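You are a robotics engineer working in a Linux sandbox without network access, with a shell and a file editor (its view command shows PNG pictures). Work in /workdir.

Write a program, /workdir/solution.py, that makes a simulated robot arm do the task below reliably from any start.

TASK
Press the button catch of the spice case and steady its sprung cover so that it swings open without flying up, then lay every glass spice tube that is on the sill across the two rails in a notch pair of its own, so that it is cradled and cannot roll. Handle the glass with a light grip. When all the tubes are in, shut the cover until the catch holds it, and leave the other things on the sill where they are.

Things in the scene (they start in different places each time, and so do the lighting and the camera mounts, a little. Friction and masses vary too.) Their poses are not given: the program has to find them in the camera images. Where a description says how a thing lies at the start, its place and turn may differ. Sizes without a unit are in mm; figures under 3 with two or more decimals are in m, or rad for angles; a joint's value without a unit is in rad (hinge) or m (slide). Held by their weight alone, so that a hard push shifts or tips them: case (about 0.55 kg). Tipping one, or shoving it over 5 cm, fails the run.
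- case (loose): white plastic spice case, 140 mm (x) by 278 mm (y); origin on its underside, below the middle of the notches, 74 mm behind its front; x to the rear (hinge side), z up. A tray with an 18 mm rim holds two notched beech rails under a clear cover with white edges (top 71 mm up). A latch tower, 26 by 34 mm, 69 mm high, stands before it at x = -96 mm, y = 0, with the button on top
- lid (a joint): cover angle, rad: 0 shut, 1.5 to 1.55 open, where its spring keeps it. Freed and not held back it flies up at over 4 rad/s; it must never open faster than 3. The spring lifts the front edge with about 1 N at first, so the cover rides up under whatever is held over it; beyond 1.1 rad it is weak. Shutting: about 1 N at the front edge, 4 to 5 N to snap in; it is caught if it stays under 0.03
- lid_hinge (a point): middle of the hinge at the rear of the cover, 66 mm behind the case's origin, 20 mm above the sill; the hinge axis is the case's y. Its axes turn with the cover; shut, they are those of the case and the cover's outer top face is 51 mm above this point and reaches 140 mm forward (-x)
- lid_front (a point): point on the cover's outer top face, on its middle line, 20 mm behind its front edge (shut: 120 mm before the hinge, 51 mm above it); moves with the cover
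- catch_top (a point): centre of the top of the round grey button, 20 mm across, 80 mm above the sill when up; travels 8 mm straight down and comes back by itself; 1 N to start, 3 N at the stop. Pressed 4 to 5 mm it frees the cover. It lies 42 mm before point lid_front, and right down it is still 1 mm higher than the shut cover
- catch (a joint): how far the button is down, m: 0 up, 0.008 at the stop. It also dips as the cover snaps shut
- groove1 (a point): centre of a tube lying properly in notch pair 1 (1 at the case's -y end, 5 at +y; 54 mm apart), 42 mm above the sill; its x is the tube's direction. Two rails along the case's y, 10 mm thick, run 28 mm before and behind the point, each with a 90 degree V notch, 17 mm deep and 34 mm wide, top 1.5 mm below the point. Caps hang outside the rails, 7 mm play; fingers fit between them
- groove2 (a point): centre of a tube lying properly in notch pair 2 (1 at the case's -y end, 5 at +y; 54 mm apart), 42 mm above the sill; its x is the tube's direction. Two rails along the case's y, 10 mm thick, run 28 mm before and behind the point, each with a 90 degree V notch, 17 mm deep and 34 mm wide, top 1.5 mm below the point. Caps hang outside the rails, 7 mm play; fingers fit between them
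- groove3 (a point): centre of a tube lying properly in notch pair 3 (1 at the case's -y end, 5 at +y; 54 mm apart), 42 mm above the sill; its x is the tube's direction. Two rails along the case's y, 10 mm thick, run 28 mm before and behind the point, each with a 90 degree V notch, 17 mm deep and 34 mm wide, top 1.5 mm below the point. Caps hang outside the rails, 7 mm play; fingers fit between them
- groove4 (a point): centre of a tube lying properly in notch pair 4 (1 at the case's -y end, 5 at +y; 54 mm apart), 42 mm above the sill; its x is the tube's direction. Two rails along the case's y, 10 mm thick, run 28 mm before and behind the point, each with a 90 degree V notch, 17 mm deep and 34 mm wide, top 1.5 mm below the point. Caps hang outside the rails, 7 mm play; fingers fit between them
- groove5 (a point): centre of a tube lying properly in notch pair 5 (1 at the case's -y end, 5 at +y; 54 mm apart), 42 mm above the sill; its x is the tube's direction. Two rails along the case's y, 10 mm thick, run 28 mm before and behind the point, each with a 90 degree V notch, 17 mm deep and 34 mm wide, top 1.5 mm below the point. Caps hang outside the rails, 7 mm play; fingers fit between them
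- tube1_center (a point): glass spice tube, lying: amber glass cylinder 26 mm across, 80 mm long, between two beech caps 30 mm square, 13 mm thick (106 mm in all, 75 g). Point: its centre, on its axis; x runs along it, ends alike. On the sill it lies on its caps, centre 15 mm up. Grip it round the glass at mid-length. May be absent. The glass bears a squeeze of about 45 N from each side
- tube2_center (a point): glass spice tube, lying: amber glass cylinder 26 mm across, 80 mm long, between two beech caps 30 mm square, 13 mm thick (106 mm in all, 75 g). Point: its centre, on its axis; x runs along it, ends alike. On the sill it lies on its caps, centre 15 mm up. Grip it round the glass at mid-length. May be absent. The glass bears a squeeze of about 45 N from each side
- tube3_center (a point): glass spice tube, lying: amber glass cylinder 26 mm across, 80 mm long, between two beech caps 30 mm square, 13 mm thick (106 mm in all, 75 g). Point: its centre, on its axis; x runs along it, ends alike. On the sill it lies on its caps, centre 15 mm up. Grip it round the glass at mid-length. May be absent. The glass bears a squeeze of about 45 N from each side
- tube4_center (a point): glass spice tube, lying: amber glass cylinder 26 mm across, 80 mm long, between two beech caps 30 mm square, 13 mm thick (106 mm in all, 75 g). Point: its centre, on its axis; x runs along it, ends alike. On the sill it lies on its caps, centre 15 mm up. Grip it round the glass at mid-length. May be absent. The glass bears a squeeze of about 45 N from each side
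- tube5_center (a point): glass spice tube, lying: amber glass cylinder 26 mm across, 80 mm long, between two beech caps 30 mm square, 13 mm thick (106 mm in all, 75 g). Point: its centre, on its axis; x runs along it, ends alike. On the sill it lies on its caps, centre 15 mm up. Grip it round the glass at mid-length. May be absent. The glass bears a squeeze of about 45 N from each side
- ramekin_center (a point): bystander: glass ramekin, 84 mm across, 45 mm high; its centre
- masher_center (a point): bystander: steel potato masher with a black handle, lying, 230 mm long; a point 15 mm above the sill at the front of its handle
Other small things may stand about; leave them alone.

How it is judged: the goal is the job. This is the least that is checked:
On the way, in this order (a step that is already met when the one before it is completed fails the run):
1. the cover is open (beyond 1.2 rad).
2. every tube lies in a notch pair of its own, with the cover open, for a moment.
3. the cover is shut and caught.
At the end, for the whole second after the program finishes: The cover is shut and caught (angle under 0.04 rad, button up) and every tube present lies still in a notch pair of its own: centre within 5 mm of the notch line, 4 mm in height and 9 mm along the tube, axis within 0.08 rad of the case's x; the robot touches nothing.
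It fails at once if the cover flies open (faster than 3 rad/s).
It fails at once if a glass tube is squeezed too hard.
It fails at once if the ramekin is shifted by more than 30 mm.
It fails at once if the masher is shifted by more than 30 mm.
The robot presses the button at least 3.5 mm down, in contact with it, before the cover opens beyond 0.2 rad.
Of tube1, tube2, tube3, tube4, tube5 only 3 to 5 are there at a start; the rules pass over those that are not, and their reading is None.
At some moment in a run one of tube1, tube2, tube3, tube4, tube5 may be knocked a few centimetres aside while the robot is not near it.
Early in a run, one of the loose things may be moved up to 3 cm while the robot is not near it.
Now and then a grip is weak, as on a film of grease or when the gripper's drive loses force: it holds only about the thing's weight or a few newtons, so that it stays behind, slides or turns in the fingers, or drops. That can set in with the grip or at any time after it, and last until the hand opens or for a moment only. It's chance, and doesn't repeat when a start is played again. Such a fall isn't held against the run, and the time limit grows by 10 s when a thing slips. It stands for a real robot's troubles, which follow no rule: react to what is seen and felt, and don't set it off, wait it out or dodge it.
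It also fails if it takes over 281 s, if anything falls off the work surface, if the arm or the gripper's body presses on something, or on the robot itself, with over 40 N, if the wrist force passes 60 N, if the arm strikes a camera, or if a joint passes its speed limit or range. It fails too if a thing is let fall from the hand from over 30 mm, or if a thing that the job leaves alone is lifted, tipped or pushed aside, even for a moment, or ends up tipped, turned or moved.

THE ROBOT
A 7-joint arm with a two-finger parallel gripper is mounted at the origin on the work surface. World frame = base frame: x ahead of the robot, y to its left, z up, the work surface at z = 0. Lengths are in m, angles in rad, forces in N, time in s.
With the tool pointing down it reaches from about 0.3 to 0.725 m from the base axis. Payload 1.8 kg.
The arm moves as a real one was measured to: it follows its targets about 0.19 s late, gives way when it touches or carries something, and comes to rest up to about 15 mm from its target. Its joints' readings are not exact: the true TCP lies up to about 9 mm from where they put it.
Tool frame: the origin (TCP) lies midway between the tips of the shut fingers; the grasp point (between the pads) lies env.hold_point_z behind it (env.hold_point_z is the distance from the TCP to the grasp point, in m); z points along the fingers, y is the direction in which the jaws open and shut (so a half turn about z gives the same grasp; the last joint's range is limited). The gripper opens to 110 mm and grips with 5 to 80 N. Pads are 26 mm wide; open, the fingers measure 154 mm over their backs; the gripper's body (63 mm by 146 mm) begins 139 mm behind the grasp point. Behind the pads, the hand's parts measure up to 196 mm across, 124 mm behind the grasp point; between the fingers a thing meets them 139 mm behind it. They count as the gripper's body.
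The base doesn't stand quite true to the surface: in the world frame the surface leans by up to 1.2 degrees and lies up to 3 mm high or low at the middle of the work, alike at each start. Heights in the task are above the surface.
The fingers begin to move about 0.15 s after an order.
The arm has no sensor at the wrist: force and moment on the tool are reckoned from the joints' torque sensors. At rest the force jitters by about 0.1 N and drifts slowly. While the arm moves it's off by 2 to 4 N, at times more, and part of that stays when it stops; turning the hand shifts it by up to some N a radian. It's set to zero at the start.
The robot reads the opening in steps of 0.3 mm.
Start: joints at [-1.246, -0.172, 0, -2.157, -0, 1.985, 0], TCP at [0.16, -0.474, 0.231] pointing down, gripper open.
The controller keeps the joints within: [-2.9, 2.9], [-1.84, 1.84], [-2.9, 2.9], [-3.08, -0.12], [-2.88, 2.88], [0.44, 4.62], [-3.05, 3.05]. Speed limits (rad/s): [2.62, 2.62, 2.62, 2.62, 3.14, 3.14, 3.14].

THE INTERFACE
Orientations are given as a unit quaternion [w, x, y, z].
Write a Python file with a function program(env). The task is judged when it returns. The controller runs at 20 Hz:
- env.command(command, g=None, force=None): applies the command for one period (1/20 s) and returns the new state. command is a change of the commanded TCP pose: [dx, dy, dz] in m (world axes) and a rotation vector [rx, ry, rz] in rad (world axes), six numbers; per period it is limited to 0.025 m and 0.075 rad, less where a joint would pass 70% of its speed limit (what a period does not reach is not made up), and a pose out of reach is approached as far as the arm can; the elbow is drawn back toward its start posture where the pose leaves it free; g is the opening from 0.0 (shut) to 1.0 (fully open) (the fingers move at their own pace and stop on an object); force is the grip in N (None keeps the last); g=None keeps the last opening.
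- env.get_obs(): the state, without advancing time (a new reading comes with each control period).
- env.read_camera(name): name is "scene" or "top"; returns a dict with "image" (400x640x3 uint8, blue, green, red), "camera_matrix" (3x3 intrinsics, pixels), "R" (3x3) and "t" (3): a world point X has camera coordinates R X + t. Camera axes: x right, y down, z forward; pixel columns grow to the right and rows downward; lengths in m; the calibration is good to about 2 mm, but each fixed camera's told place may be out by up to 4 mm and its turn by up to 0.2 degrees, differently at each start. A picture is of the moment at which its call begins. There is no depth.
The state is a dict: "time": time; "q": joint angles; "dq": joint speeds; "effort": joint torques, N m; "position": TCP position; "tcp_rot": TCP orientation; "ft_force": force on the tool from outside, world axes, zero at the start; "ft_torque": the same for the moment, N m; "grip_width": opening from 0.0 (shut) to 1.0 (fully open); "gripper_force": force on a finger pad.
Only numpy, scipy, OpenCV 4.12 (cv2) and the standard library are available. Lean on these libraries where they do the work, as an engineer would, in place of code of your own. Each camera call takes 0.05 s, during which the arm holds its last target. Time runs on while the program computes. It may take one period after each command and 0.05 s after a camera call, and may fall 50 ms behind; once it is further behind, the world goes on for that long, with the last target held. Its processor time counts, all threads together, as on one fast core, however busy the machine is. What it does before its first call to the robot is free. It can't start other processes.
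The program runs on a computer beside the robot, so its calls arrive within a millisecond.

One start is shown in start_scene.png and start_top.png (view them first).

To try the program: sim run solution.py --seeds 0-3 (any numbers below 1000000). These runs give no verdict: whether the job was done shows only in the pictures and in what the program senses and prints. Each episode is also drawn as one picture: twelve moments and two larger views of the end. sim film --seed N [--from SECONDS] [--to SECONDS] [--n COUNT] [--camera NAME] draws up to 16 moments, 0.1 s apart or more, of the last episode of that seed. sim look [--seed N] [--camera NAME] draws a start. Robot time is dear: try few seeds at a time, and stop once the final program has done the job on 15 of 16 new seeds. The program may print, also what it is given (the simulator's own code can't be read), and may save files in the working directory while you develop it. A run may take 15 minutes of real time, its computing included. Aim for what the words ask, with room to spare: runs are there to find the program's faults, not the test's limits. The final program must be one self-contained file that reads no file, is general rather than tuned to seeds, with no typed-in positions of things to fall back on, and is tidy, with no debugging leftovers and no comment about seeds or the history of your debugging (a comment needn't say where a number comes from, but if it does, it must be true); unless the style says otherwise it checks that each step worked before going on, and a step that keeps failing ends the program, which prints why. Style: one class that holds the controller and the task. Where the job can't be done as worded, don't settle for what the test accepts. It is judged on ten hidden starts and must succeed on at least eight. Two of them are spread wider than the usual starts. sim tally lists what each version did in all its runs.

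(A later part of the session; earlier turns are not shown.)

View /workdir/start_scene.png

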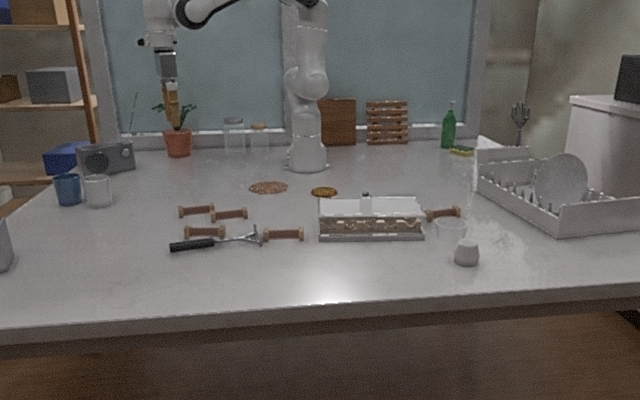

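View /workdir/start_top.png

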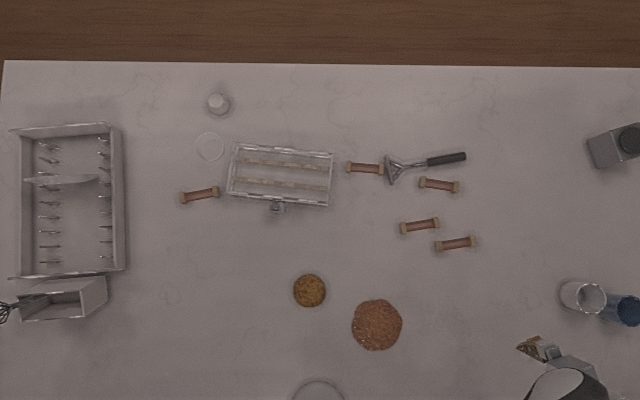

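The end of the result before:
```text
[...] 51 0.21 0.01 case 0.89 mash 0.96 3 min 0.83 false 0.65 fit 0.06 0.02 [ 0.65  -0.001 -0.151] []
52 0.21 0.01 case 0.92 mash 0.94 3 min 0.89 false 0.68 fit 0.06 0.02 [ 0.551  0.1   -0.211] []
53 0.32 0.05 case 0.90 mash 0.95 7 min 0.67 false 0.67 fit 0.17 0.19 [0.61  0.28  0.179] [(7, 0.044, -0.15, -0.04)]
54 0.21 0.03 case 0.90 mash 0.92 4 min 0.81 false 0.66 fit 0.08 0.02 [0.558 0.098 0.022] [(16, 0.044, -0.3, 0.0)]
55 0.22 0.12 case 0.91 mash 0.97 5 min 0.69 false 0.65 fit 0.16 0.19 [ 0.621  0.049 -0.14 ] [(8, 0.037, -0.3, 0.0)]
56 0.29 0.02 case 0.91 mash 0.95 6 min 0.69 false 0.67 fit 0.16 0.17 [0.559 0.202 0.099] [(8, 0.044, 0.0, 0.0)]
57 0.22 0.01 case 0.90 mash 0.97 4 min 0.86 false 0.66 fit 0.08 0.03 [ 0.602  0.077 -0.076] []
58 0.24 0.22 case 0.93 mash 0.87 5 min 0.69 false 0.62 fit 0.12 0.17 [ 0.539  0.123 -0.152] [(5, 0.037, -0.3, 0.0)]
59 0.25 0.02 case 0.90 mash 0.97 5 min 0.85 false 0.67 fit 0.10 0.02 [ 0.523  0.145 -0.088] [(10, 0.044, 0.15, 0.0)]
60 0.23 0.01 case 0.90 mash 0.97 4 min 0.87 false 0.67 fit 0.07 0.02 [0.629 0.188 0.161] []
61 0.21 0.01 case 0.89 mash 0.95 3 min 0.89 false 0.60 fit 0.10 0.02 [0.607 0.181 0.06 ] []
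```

```bash
cd /workdir; cat > dev/t2.py <<'E'
from off import *
rows=[]
for s,(u,v) in((15,(150,160)),(40,(170,190)),(20,(330,120)),(53,(120,170))):
    img=cv2.imread(f'data/look/top_{s}.png');w=SpiceCaseRobot.make_view('top',[dict(cap['top'][0],image=img)])
    g=lambda a:cv2.cvtColor(np.clip(a,0,255).astype(np.uint8),8);sl=np.s_[v:v+110,u:u+150]
    op=cv2.morphologyEx(w.warm,cv2.MORPH_OPEN,cv2.getStructuringElement(cv2.MORPH_ELLIPSE,(7,7)))
    rows.append(cv2.resize(np.hstack([cv2.convertScaleAbs(img,alpha=1.3)[sl],g(w.warm*400+50)[sl],g(op*400+50)[sl],g(w.dark*300+80)[sl]]),None,fx=3,fy=3,interpolation=cv2.INTER_CUBIC))
cv2.imwrite('data/a.png',np.vstack(rows))
E
python3 dev/t2.py
```

View /workdir/data/a.png

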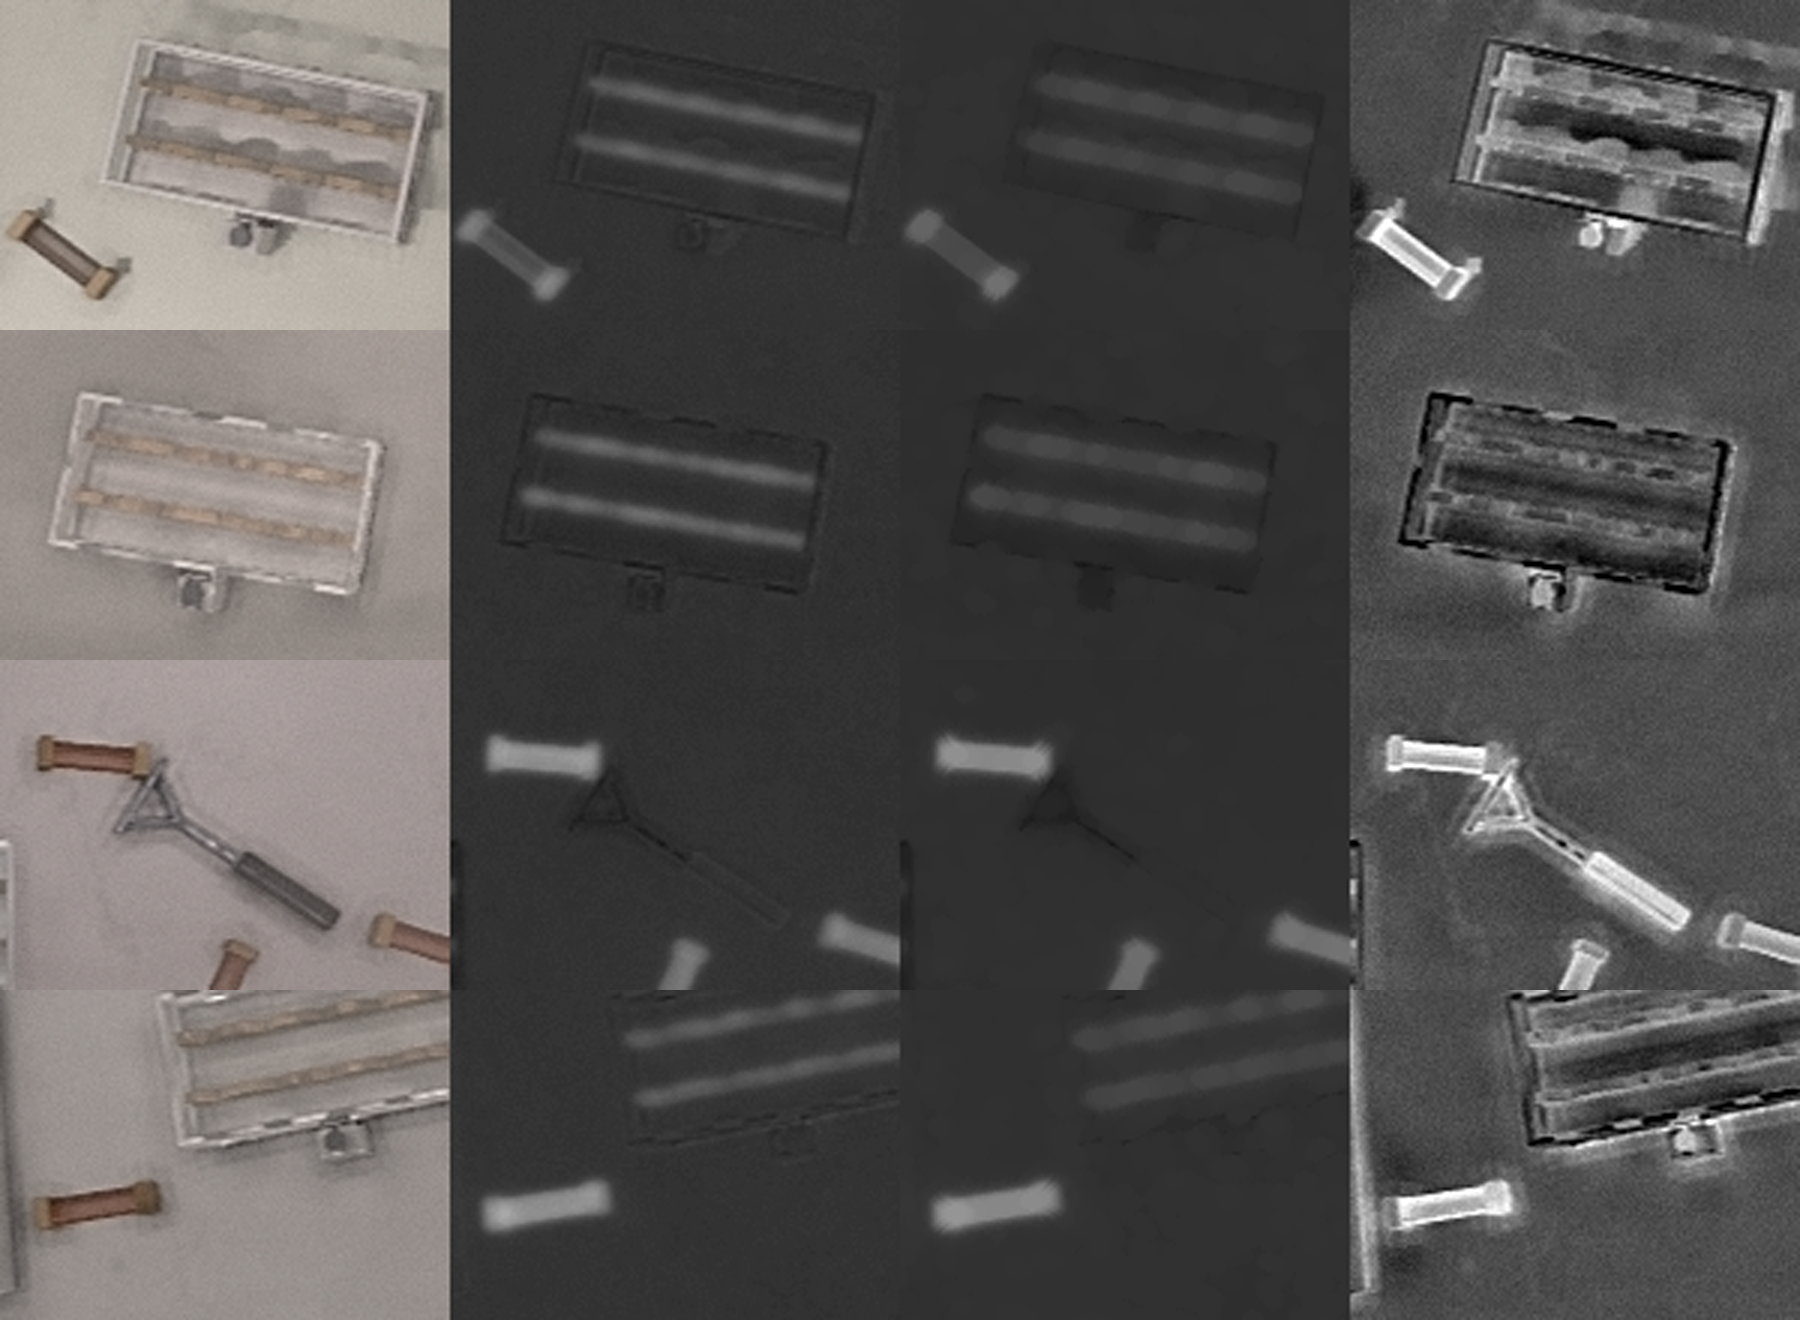

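```bash
cd /workdir; python3 - <<'E'
s=open('solution.py').read()
def rep(a,b):
    global s
    assert s.count(a)==1,a
    s=s.replace(a,b)
rep("def search(maps, pattern, candidates, headings):","def search(maps, floors, pattern, candidates, headings):")
rep("        Returns [score, x, y, heading] for every candidate cell, best first.","        Contrast below a map's floor counts little. Returns [score, x, y, heading] for every\n        candidate cell, best first.")
rep("for plan, want in zip(maps, wanted.T):","for plan, floor, want in zip(maps, floors, wanted.T):")
rep("score += seen @ want / (seen.std(1) + .003) / np.sqrt(len(want)) / len(maps)","score += seen @ want / np.hypot(seen.std(1), floor) / np.sqrt(len(want)) / len(maps)")
rep("""        thick = cv2.erode(warm, np.ones((3, 3))) - cv2.erode(warm, np.ones((21, 21))).clip(None, .05)
""","""        amber = (warm - cv2.erode(warm, np.ones((21, 21))) > .05) & (cv2.blur(dark, (5, 5)) > .1)
""")
rep("self.search([warm, dark], pattern, thick > .08,","self.search([warm, dark], (.015, .1), pattern, amber,")
rep("if score < .68:","if score < .66:")
rep("self.search([warm], pattern","self.search([warm], [.01], pattern")
rep("self.search([dark], pattern","self.search([dark], [.03], pattern")
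rep("cv2.erode(dark, np.ones((3, 3))) > .35","cv2.erode(dark, np.ones((5, 5))) > .2")
open('solution.py','w').write(s)
E
OMP_NUM_THREADS=1 python3 dev/t1.py | cut -c1-170
```

View /workdir/data/a0.png

```text
2 0.35 0.02 case 0.96 mash 0.97 5 min 0.87 false 0.54 fit 0.08 0.02 [ 0.569  0.174 -0.2  ] []
3 0.30 0.04 case 0.95 mash 0.96 5 min 0.85 false 0.47 fit 0.08 0.02 [ 0.581 -0.002 -0.009] [(12, 0.044, 0.3, 0.0)]
4 0.34 0.02 case 0.91 mash 0.93 5 min 0.81 false 0.58 fit 0.13 0.02 [ 0.567  0.179 -0.203] []
5 0.35 0.19 case 0.97 mash 0.96 5 min 0.88 false 0.54 fit 0.06 0.04 [ 0.502  0.208 -0.096] [(-1, 0.044, -0.3, -0.15)]
6 0.22 0.01 case 0.94 mash 0.95 3 min 0.85 false 0.55 fit 0.07 0.02 [ 0.625  0.012 -0.081] []
7 0.23 0.02 case 0.95 mash 0.97 3 min 0.85 false 0.55 fit 0.07 0.01 [ 0.531  0.091 -0.209] [(10, 0.044, 0.15, 0.0)]
8 0.25 0.02 case 0.95 mash 0.94 4 min 0.81 false 0.56 fit 0.07 0.03 [ 0.539  0.172 -0.123] []
9 0.21 0.01 case 0.95 mash 0.96 3 min 0.87 false 0.57 fit 0.06 0.02 [0.563 0.128 0.116] []
10 0.21 0.01 case 0.95 mash 0.97 3 min 0.87 false 0.53 fit 0.06 0.02 [ 0.633  0.108 -0.19 ] []
11 0.28 0.02 case 0.95 mash 0.89 4 min 0.87 false 0.48 fit 0.09 0.02 [0.505 0.153 0.067] [(19, 0.044, 0.15, 0.0)]
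12 0.35 0.01 case 0.96 mash 0.91 4 min 0.88 false 0.60 fit 0.05 0.02 [ 0.614  0.189 -0.156] []
13 0.26 0.19 case 0.96 mash 0.95 4 min 0.86 false 0.49 fit 0.07 0.03 [0.528 0.194 0.012] [(-10, 0.044, 0.0, -0.15), (13, 0.044, -0.3, 0.0)]
14 0.22 0.01 case 0.95 mash 0.95 3 min 0.87 false 0.50 fit 0.07 0.03 [0.632 0.236 0.104] []
15 0.30 0.01 case 0.96 mash 0.95 3 min 0.84 false 0.59 fit 0.08 0.03 [ 0.554  0.242 -0.217] []
16 0.35 0.02 case 0.96 mash 0.95 5 min 0.88 false 0.62 fit 0.05 0.03 [ 0.627  0.14  -0.057] []
17 0.23 0.01 case 0.93 mash 0.93 4 min 0.84 false 0.58 fit 0.08 0.02 [ 0.564 -0.042 -0.091] []
18 0.29 0.02 case 0.94 mash 0.97 5 min 0.75 false 0.71 fit 0.06 0.03 [ 0.67   0.013 -0.208] [(8, 0.044, 0.0, 0.0)]
19 0.24 0.01 case 0.93 mash 0.97 4 min 0.83 false 0.59 fit 0.06 0.02 [ 0.618  0.075 -0.198] []
20 0.25 0.02 case 0.94 mash 0.86 5 min 0.81 false 0.50 fit 0.06 0.02 [ 0.554  0.119 -0.011] []
21 0.22 0.01 case 0.94 mash 0.97 3 min 0.87 false 0.57 fit 0.07 0.02 [0.597 0.066 0.049] []
22 0.26 0.02 case 0.96 mash 0.93 5 min 0.85 false 0.56 fit 0.06 0.07 [ 0.575 -0.033  0.053] []
23 0.25 0.01 case 0.92 mash 0.96 5 min 0.87 false 0.54 fit 0.15 0.02 [ 0.555  0.234 -0.195] []
24 0.23 0.01 case 0.95 mash 0.96 4 min 0.83 false 0.55 fit 0.06 0.03 [0.568 0.149 0.119] []
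25 0.21 0.01 case 0.95 mash 0.96 3 min 0.88 false 0.51 fit 0.08 0.02 [ 0.603  0.174 -0.046] []
26 0.24 0.01 case 0.94 mash 0.91 4 min 0.83 false 0.61 fit 0.10 0.02 [0.586 0.208 0.046] []
27 0.24 0.01 case 0.92 mash 0.96 4 min 0.80 false 0.67 fit 0.10 0.04 [ 0.593 -0.036 -0.238] []
28 0.28 0.02 case 0.93 mash 0.93 5 min 0.80 false 0.58 fit 0.10 0.02 [ 0.61   0.104 -0.215] []
29 0.19 0.03 case 0.95 mash 0.91 3 min 0.85 false 0.53 fit 0.09 0.02 [ 0.533  0.091 -0.091] [(9, 0.044, -0.3, 0.0)]
30 0.29 0.01 case 0.96 mash 0.94 4 min 0.90 false 0.58 fit 0.06 0.03 [0.597 0.214 0.049] [(9, 0.044, 0.0, 0.0)]
31 0.27 0.01 case 0.94 mash 0.97 4 min 0.81 false 0.57 fit 0.05 0.03 [ 0.63   0.025 -0.21 ] []
32 0.20 0.01 case 0.93 mash 0.97 3 min 0.81 false 0.52 fit 0.11 0.03 [ 0.503  0.207 -0.067] []
33 0.23 0.04 case 0.95 mash 0.94 4 min 0.83 false 0.63 fit 0.07 0.02 [ 0.565  0.052 -0.142] [(12, 0.044, 0.15, 0.0), (27, 0.044, 0.15, 0.0)]
34 0.25 0.03 case 0.94 mash 0.96 5 min 0.85 false 0.54 fit 0.08 0.02 [0.617 0.08  0.019] [(11, 0.044, 0.15, 0.0), (7, 0.044, 0.0, 0.0)]
35 0.20 0.01 case 0.90 mash 0.94 3 min 0.80 false 0.60 fit 0.10 0.02 [0.625 0.066 0.177] []
36 0.20 0.01 case 0.93 mash 0.94 3 min 0.86 false 0.54 fit 0.10 0.01 [ 0.546  0.142 -0.071] []
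37 0.21 0.01 case 0.95 mash 0.95 3 min 0.82 false 0.55 fit 0.06 0.02 [0.617 0.137 0.08 ] [(8, 0.044, 0.0, 0.0)]
38 0.20 0.01 case 0.93 mash 0.96 3 min 0.78 false 0.58 fit 0.09 0.02 [ 0.623 -0.03   0.015] []
39 0.28 0.02 case 0.95 mash 0.96 5 min 0.85 false 0.60 fit 0.06 0.03 [0.64  0.181 0.159] []
40 0.17 0.01 case 0.97 mash 0.96 3 min 0.85 false 0.55 fit 0.10 0.02 [ 0.45   0.232 -0.186] []
41 0.23 0.01 case 0.90 mash 0.96 4 min 0.81 false 0.49 fit 0.16 0.03 [0.609 0.158 0.112] []
42 0.26 0.02 case 0.95 mash 0.95 5 min 0.79 false 0.50 fit 0.05 0.02 [0.62  0.178 0.031] []
43 0.20 0.01 case 0.94 mash 0.96 3 min 0.88 false 0.57 fit 0.09 0.02 [0.55  0.099 0.103] []
44 0.20 0.01 case 0.96 mash 0.95 3 min 0.86 false 0.48 fit 0.05 0.03 [0.578 0.181 0.198] []
45 0.22 0.01 case 0.93 mash 0.97 3 min 0.87 false 0.52 fit 0.09 0.03 [0.61  0.184 0.108] []
46 0.20 0.01 case 0.95 mash 0.93 3 min 0.85 false 0.54 fit 0.09 0.01 [ 0.525  0.169 -0.005] []
47 0.25 0.01 case 0.96 mash 0.89 4 min 0.82 false 0.60 fit 0.07 0.03 [ 0.622  0.149 -0.151] []
48 0.21 0.01 case 0.94 mash 0.88 4 min 0.79 false 0.59 fit 0.09 0.03 [ 0.607 -0.006  0.033] []
49 0.26 0.02 case 0.94 mash 0.94 5 min 0.84 false 0.54 fit 0.08 0.02 [0.571 0.036 0.049] []
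50 0.24 0.01 case 0.94 mash 0.90 5 min 0.82 false 0.58 fit 0.08 0.02 [0.534 0.248 0.173] []
51 0.23 0.01 case 0.93 mash 0.97 3 min 0.79 false 0.55 fit 0.06 0.02 [ 0.65  -0.001 -0.151] []
52 0.21 0.01 case 0.95 mash 0.95 3 min 0.86 false 0.56 fit 0.06 0.02 [ 0.551  0.1   -0.211] []
53 0.29 0.02 case 0.94 mash 0.95 5 min 0.79 false 0.58 fit 0.08 0.02 [0.609 0.28  0.175] []
54 0.22 0.03 case 0.94 mash 0.92 4 min 0.76 false 0.56 fit 0.08 0.02 [0.558 0.098 0.022] [(16, 0.044, -0.3, 0.0)]
55 0.21 0.01 case 0.94 mash 0.98 3 min 0.81 false 0.61 fit 0.06 0.03 [ 0.621  0.049 -0.139] []
56 0.29 0.02 case 0.94 mash 0.95 5 min 0.85 false 0.56 fit 0.10 0.04 [0.559 0.202 0.099] []
57 0.24 0.01 case 0.94 mash 0.97 4 min 0.83 false 0.54 fit 0.08 0.03 [ 0.602  0.077 -0.076] []
58 0.29 0.01 case 0.97 mash 0.88 4 min 0.84 false 0.53 fit 0.06 0.03 [ 0.539  0.122 -0.151] []
59 0.27 0.02 case 0.93 mash 0.97 5 min 0.82 false 0.61 fit 0.10 0.02 [ 0.523  0.145 -0.088] [(10, 0.044, 0.15, 0.0)]
60 0.25 0.01 case 0.93 mash 0.97 4 min 0.83 false 0.63 fit 0.07 0.02 [0.629 0.188 0.161] []
61 0.21 0.01 case 0.92 mash 0.95 3 min 0.86 false 0.58 fit 0.10 0.02 [0.607 0.181 0.06 ] []
```

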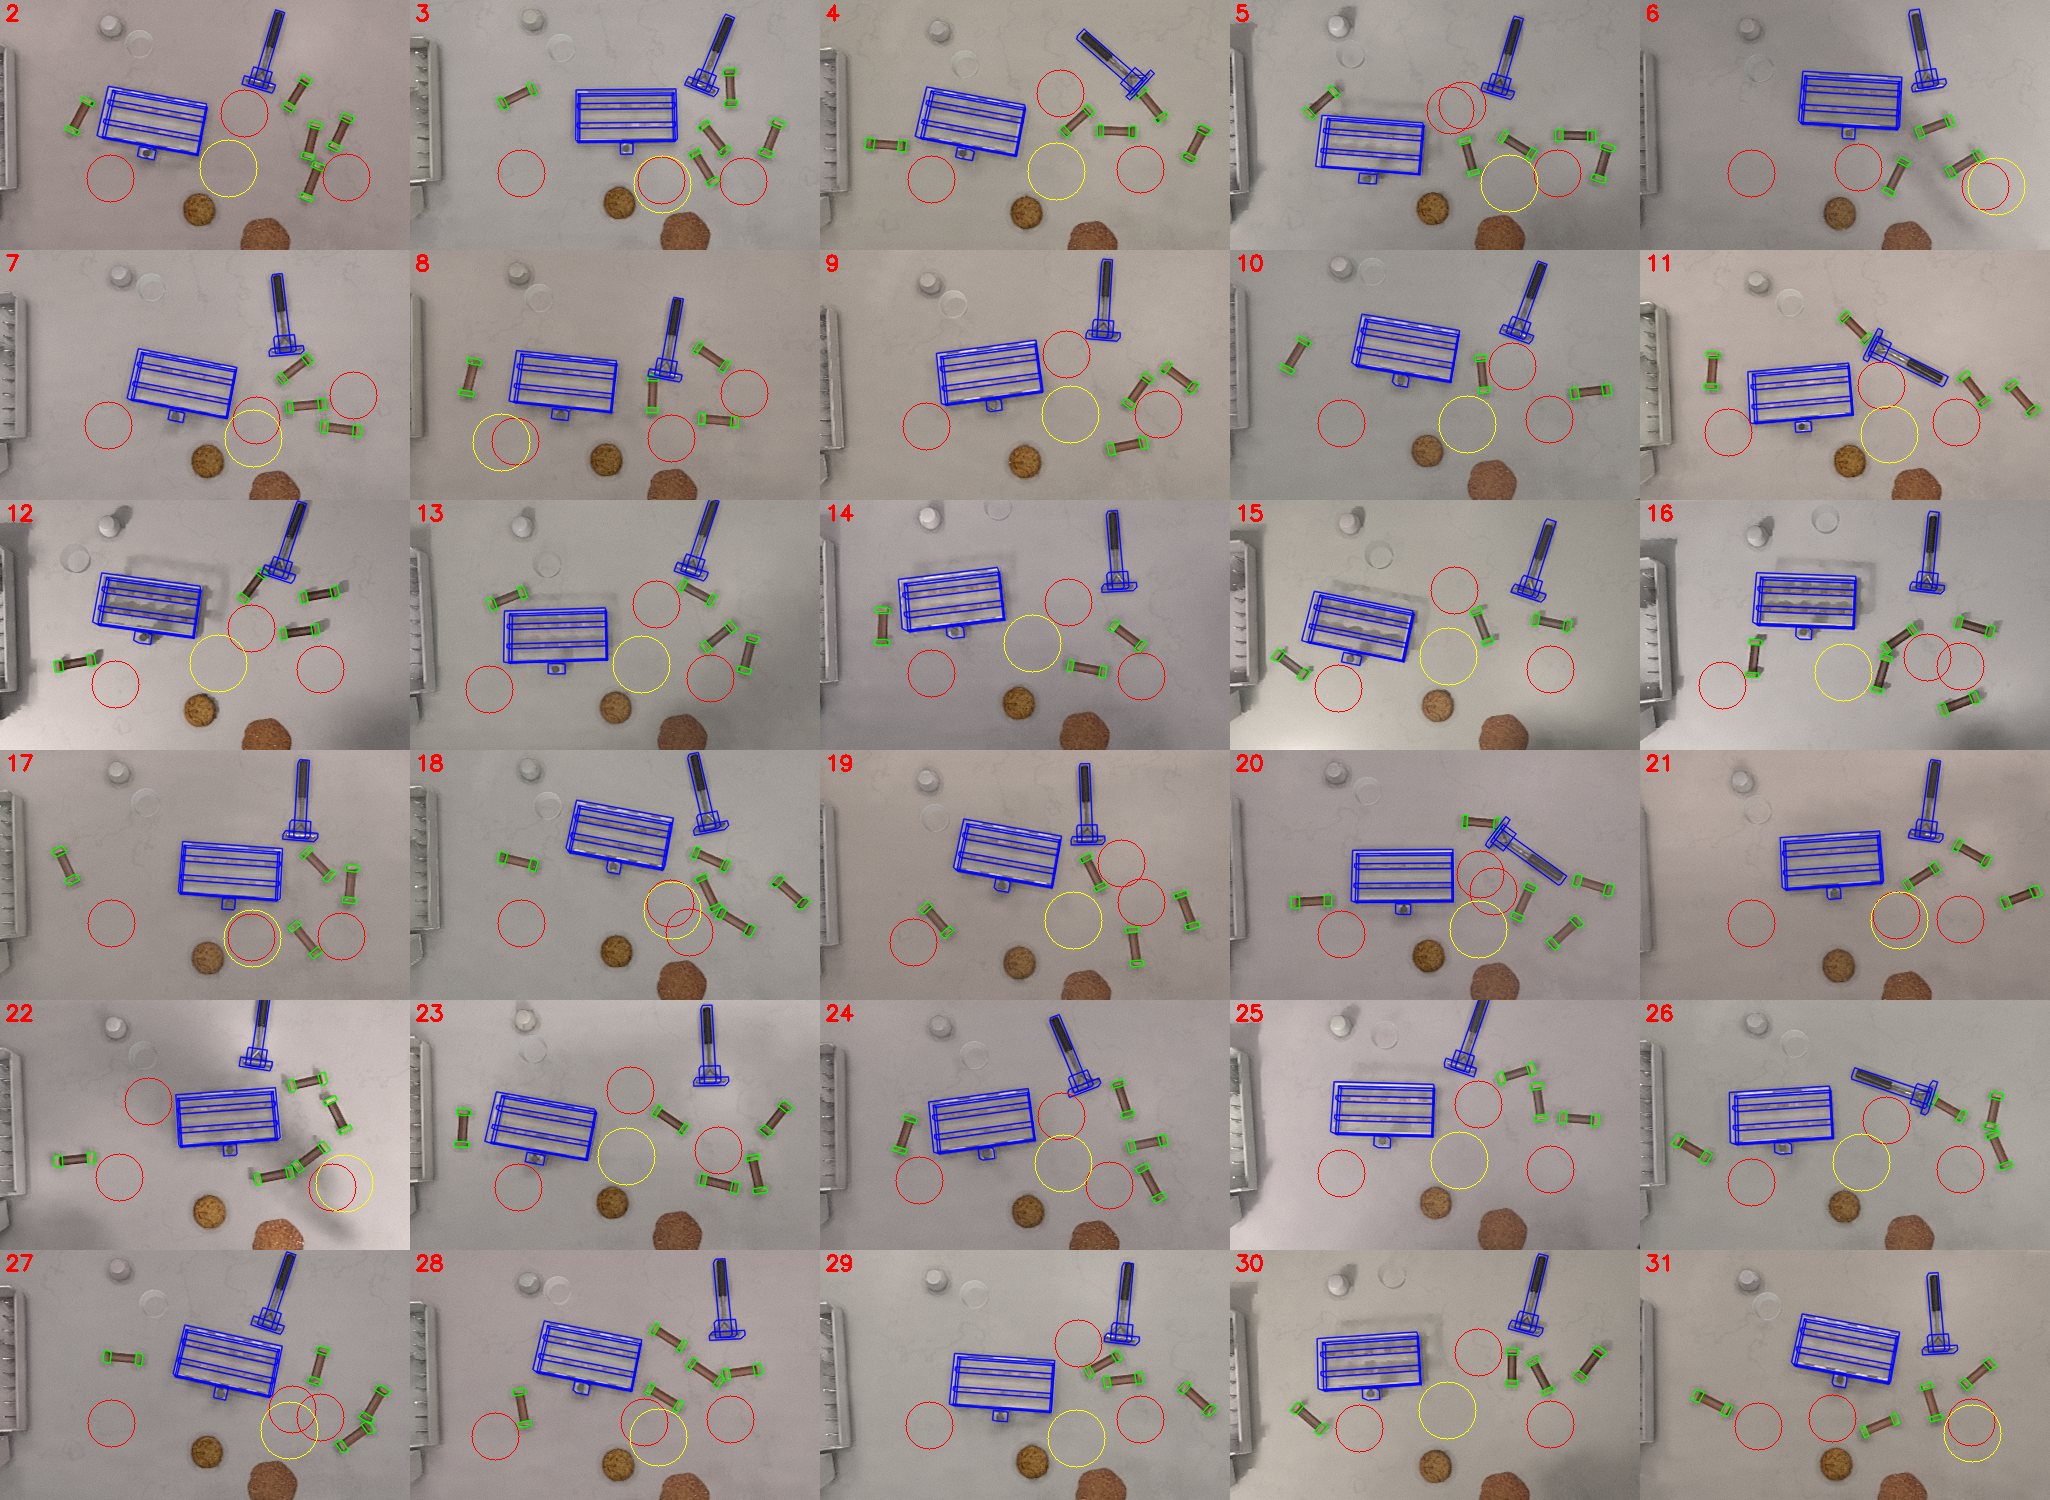

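```bash
cd /workdir; python3 - <<'E'
s=open('solution.py').read()
def rep(a,b):
    global s
    assert s.count(a)==1,a
    s=s.replace(a,b)
rep("""    def free_spot(self, wish, room):
        \"\"\"A place well within reach, near the wished one, with that much room round it.\"\"\"""","""    def free_spot(self, wish, room, apart_from=()):
        \"\"\"A place well within reach, near the wished one, with that much room round it.\"\"\"""")
rep("""        cost[(xy[..., 0] < .37)""","""        for other in apart_from:
            cost += 3 * np.maximum(.2 - np.linalg.norm(xy - other, axis=-1), 0)
        cost[(xy[..., 0] < .37)""")
rep("""        for wish in ((.42, -.3), (.62, -.1), (.42, .3)):
            x, y = self.free_spot(wish, .07)
""","""        spots = []
        for wish in ((.42, .3), (.38, -.32), (.64, -.1)):
            spots.append(self.free_spot(wish, .06, spots))
        for x, y in sorted(spots, key=lambda spot: spot[1]):
""")
rep("(-.11, -.14, 0), (-.11, .14, 0), (.13, .14, 0), (.13, -.14, 0)","(-.11, -.15, 0), (-.11, .15, 0), (.13, .15, 0), (.13, -.15, 0)")
open('solution.py','w').write(s)
E
cat > dev/hooks.py <<'E'

# ---- development logging
import pickle as _pk, time as _tm
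def _wrap():
    C=SpiceCaseRobot;np.set_printoptions(precision=1,suppress=True,linewidth=200)
    D=dict(log=[],views=[],calls=[]);st=['']
    def hook(name,after=None):
        f=getattr(C,name)
        def g(self,*a,**k):
            st.append(name);t=self.state['time'];n=len(D['log'])
            try:r=f(self,*a,**k)
            finally:st.pop()
            if name not in('step',):D['calls'].append((name,n,len(D['log']),len(D['views'])))
            if after:
                m=after(self,r,*a)
                if m is not None:print('%.1f %s'%(self.state['time'],name),m)
            return r
        setattr(C,name,g)
    def stp(s,r,p):D['log'].append(dict(s.state,e=s.lag,rp=s.pose,I=s.integral.copy(),tag=st[-1][:3],top=st[1:],hand=s.hand_pose() if st[-1] in('lower','open_cover','shut_cover') else None))
    hook('step',stp)
    mv=C.make_view
    def mk(name,shots):
        D['views'].append(dict(shots[0],name=name,image=(sum(x['image'].astype(np.uint16) for x in shots)//len(shots)).astype(np.uint8)));return mv(name,shots)
    C.make_view=staticmethod(mk)
    def ph(s,r,*a):D['views'][-1].update(state=s.state,errors=s.errors,case=s.case,why=st[-1],filled=set(s.filled))
    hook('photograph',ph)
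    def sv(s,r,*a):
        rel=[(s.groove_of(t),*np.round(to_local(s.case,t[:3])[:2]*1e3-(0,GROOVES_Y[s.groove_of(t)]*1e3),1).tolist()) for t in s.tubes if s.groove_of(t) is not None]
        return 'case %s cover %.2f in %s loose %s masher %s'%(s.case[[0,1,3]]*1e3,s.cover,sorted(rel),[(t[:4]*1e3).round().astype(int).tolist() for t in s.loose],None if s.masher is None else (s.masher[[0,1,3]]*1e3).round())
    hook('survey',sv);hook('sight_fingers',lambda s,r:None if r else r);hook('calibrate',lambda s,r:(s.errors*1e3,len(s.sightings),len(s.touches)))
    hook('has_moved',lambda s,r,*a:r or None)
    hook('lower',lambda s,r,*a:'%s %s z %.1f of %.1f pad %.1f'%(st[-1],r,s.hand_pose()[2]*1e3,a[0]*1e3,s.pad_force) if (r or st[-1] not in('pick','calibrate')) else None)
    hook('pick',lambda s,r,g,*a:'held %s w %.1f f %.1f room %.0f tilt %s'%(None if r is None else r[[0,2,5]]*1e3,s.width*1e3,s.pad_force,g.room*1e3,g.pose[4:]*100))
    ft=C.fit
    def fit(s,*a,**k):
        r=ft(s,*a,**k);s.lastfit=r;return r
    C.fit=fit
    hook('inspect',lambda s,r,h:'%s fit %s %.2f'%(r[[0,2,5]]*1e3,s.lastfit[0][3:]*1e3,s.lastfit[1]))
    hook('set_aside',lambda s,r,h:'')
    for n in 'move settle wait open_cover shut_cover lay_down release look travel stow'.split():hook(n)
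    return D
_program=program
def program(env):
    D=_wrap()
    try:_program(env)
    finally:
        o=D['views'][0];key='%.5f'%abs(o['t'][0])
        _pk.dump(D,open('data/run_%s.pkl'%key,'wb'));print('log',key)
E
cat > dev/go.sh <<'E'
cd /workdir; cat solution.py dev/hooks.py > dev/trial.py; sim run dev/trial.py --seeds $1
E
sh dev/go.sh 1
```

```text
seed 1: ran (110.44 s, 3.74 s of it while the program computed)
  peaks (forces smoothed over 0.04 s; joint_speed as a share of its limit): {'wrist_N': 7.75, 'joint_speed': 0.42}
  printed:
    0.3 survey case [536.2 100.8 180.6] cover 0.00 in [] loose [[446, -241, 15, -379], [520, -420, 15, 786], [485, -143, 15, -445], [650, -296, 15, -1293], [610, 310, 15, 145]] masher [ 699. -210.  349.]
    6.4 lower calibrate True z 2.9 of -20.0 pad 3.3
    14.3 lower calibrate True z -0.2 of -20.0 pad 2.9
    22.0 lower calibrate True z -5.1 of -20.0 pad 3.2
    23.2 calibrate (array([-2.2,  1.7,  7.1, -7.1, 13.8,  3.3,  0. ,  1.6, -1.9,  0.8,  2.2,  0.7, -0.6, -1.4,  7.2, -6. ]), 3, 3)
    26.1 survey case [539.   96.3 180.6] cover 0.00 in [] loose [[449, -246, 15, -377], [523, -425, 15, 789], [488, -148, 15, -443], [653, -301, 15, -1294], [613, 306, 15, 141]] masher [ 701. -215.  349.]
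    32.9 lower open_cover True z 71.5 of 64.0 pad 3.7
    44.3 survey case [540.4  94.9 181.3] cover 1.56 in [] loose [[417, -185, 15, -381], [523, -425, 15, 788], [488, -148, 15, -444], [653, -301, 15, -1293], [613, 306, 15, 142], [567, 76, 56, -1386]] masher [ 711.  -27. 3316.]
    51.6 lower pick True z 76.1 of 44.0 pad 0.0
    52.3 pick held None w 43.9 f 0.0 room 7 tilt [30.  0.]
    57.2 survey case [540.4  94.8 181.3] cover 1.56 in [] loose [[417, -185, 15, -381], [523, -425, 15, 789], [488, -148, 15, -444], [653, -301, 15, -1293], [613, 306, 15, 142], [567, 76, 56, -1384]] masher [ 701. -215.  349.]
    64.4 lower pick True z 76.2 of 44.0 pad 0.0
    65.1 pick held None w 43.9 f 0.0 room 7 tilt [30.  0.]
    70.0 survey case [540.4  94.8 181.4] cover 1.56 in [] loose [[417, -185, 15, -381], [523, -425, 15, 789], [488, -148, 15, -443], [653, -301, 15, -1293], [613, 306, 15, 142], [567, 76, 56, -1384]] masher [ 710.  -31. 3281.]
    77.2 lower pick True z 76.1 of 44.0 pad 0.0
    78.0 pick held None w 43.9 f 0.0 room 7 tilt [30.  0.]
    82.9 survey case [540.4  94.8 181.3] cover 1.56 in [] loose [[417, -185, 15, -381], [523, -425, 15, 788], [488, -148, 15, -443], [653, -301, 15, -1292], [613, 306, 15, 142], [567, 76, 56, -1387]] masher [ 710.  -31. 3281.]
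    90.1 lower pick True z 76.1 of 44.0 pad 0.0
    90.9 pick held None w 43.9 f 0.0 room 7 tilt [30.  0.]
    95.8 survey case [540.4  94.8 181.2] cover 1.56 in [] loose [[417, -185, 15, -381], [523, -425, 15, 789], [488, -148, 15, -444], [653, -301, 15, -1293], [613, 306, 15, 142], [567, 76, 56, -1385]] masher [ 710.  -31. 3281.]
    103.0 lower pick True z 76.1 of 44.0 pad 0.0
    103.8 pick held None w 43.9 f 0.0 room 7 tilt [30.  0.]
    108.7 survey case [540.4  94.8 181.3] cover 1.56 in [] loose [[417, -185, 15, -380], [523, -425, 15, 788], [488, -148, 15, -445], [653, -301, 15, -1292], [613, 306, 15, 142], [567, 76, 56, -1385]] masher [ 710.  -31. 3281.]
    Stopped: five tries in a row have put no tube in the case.
    log 0.00315
seed 1 drawn, picture: /workdir/pics/film_5_1.png
1 run
```

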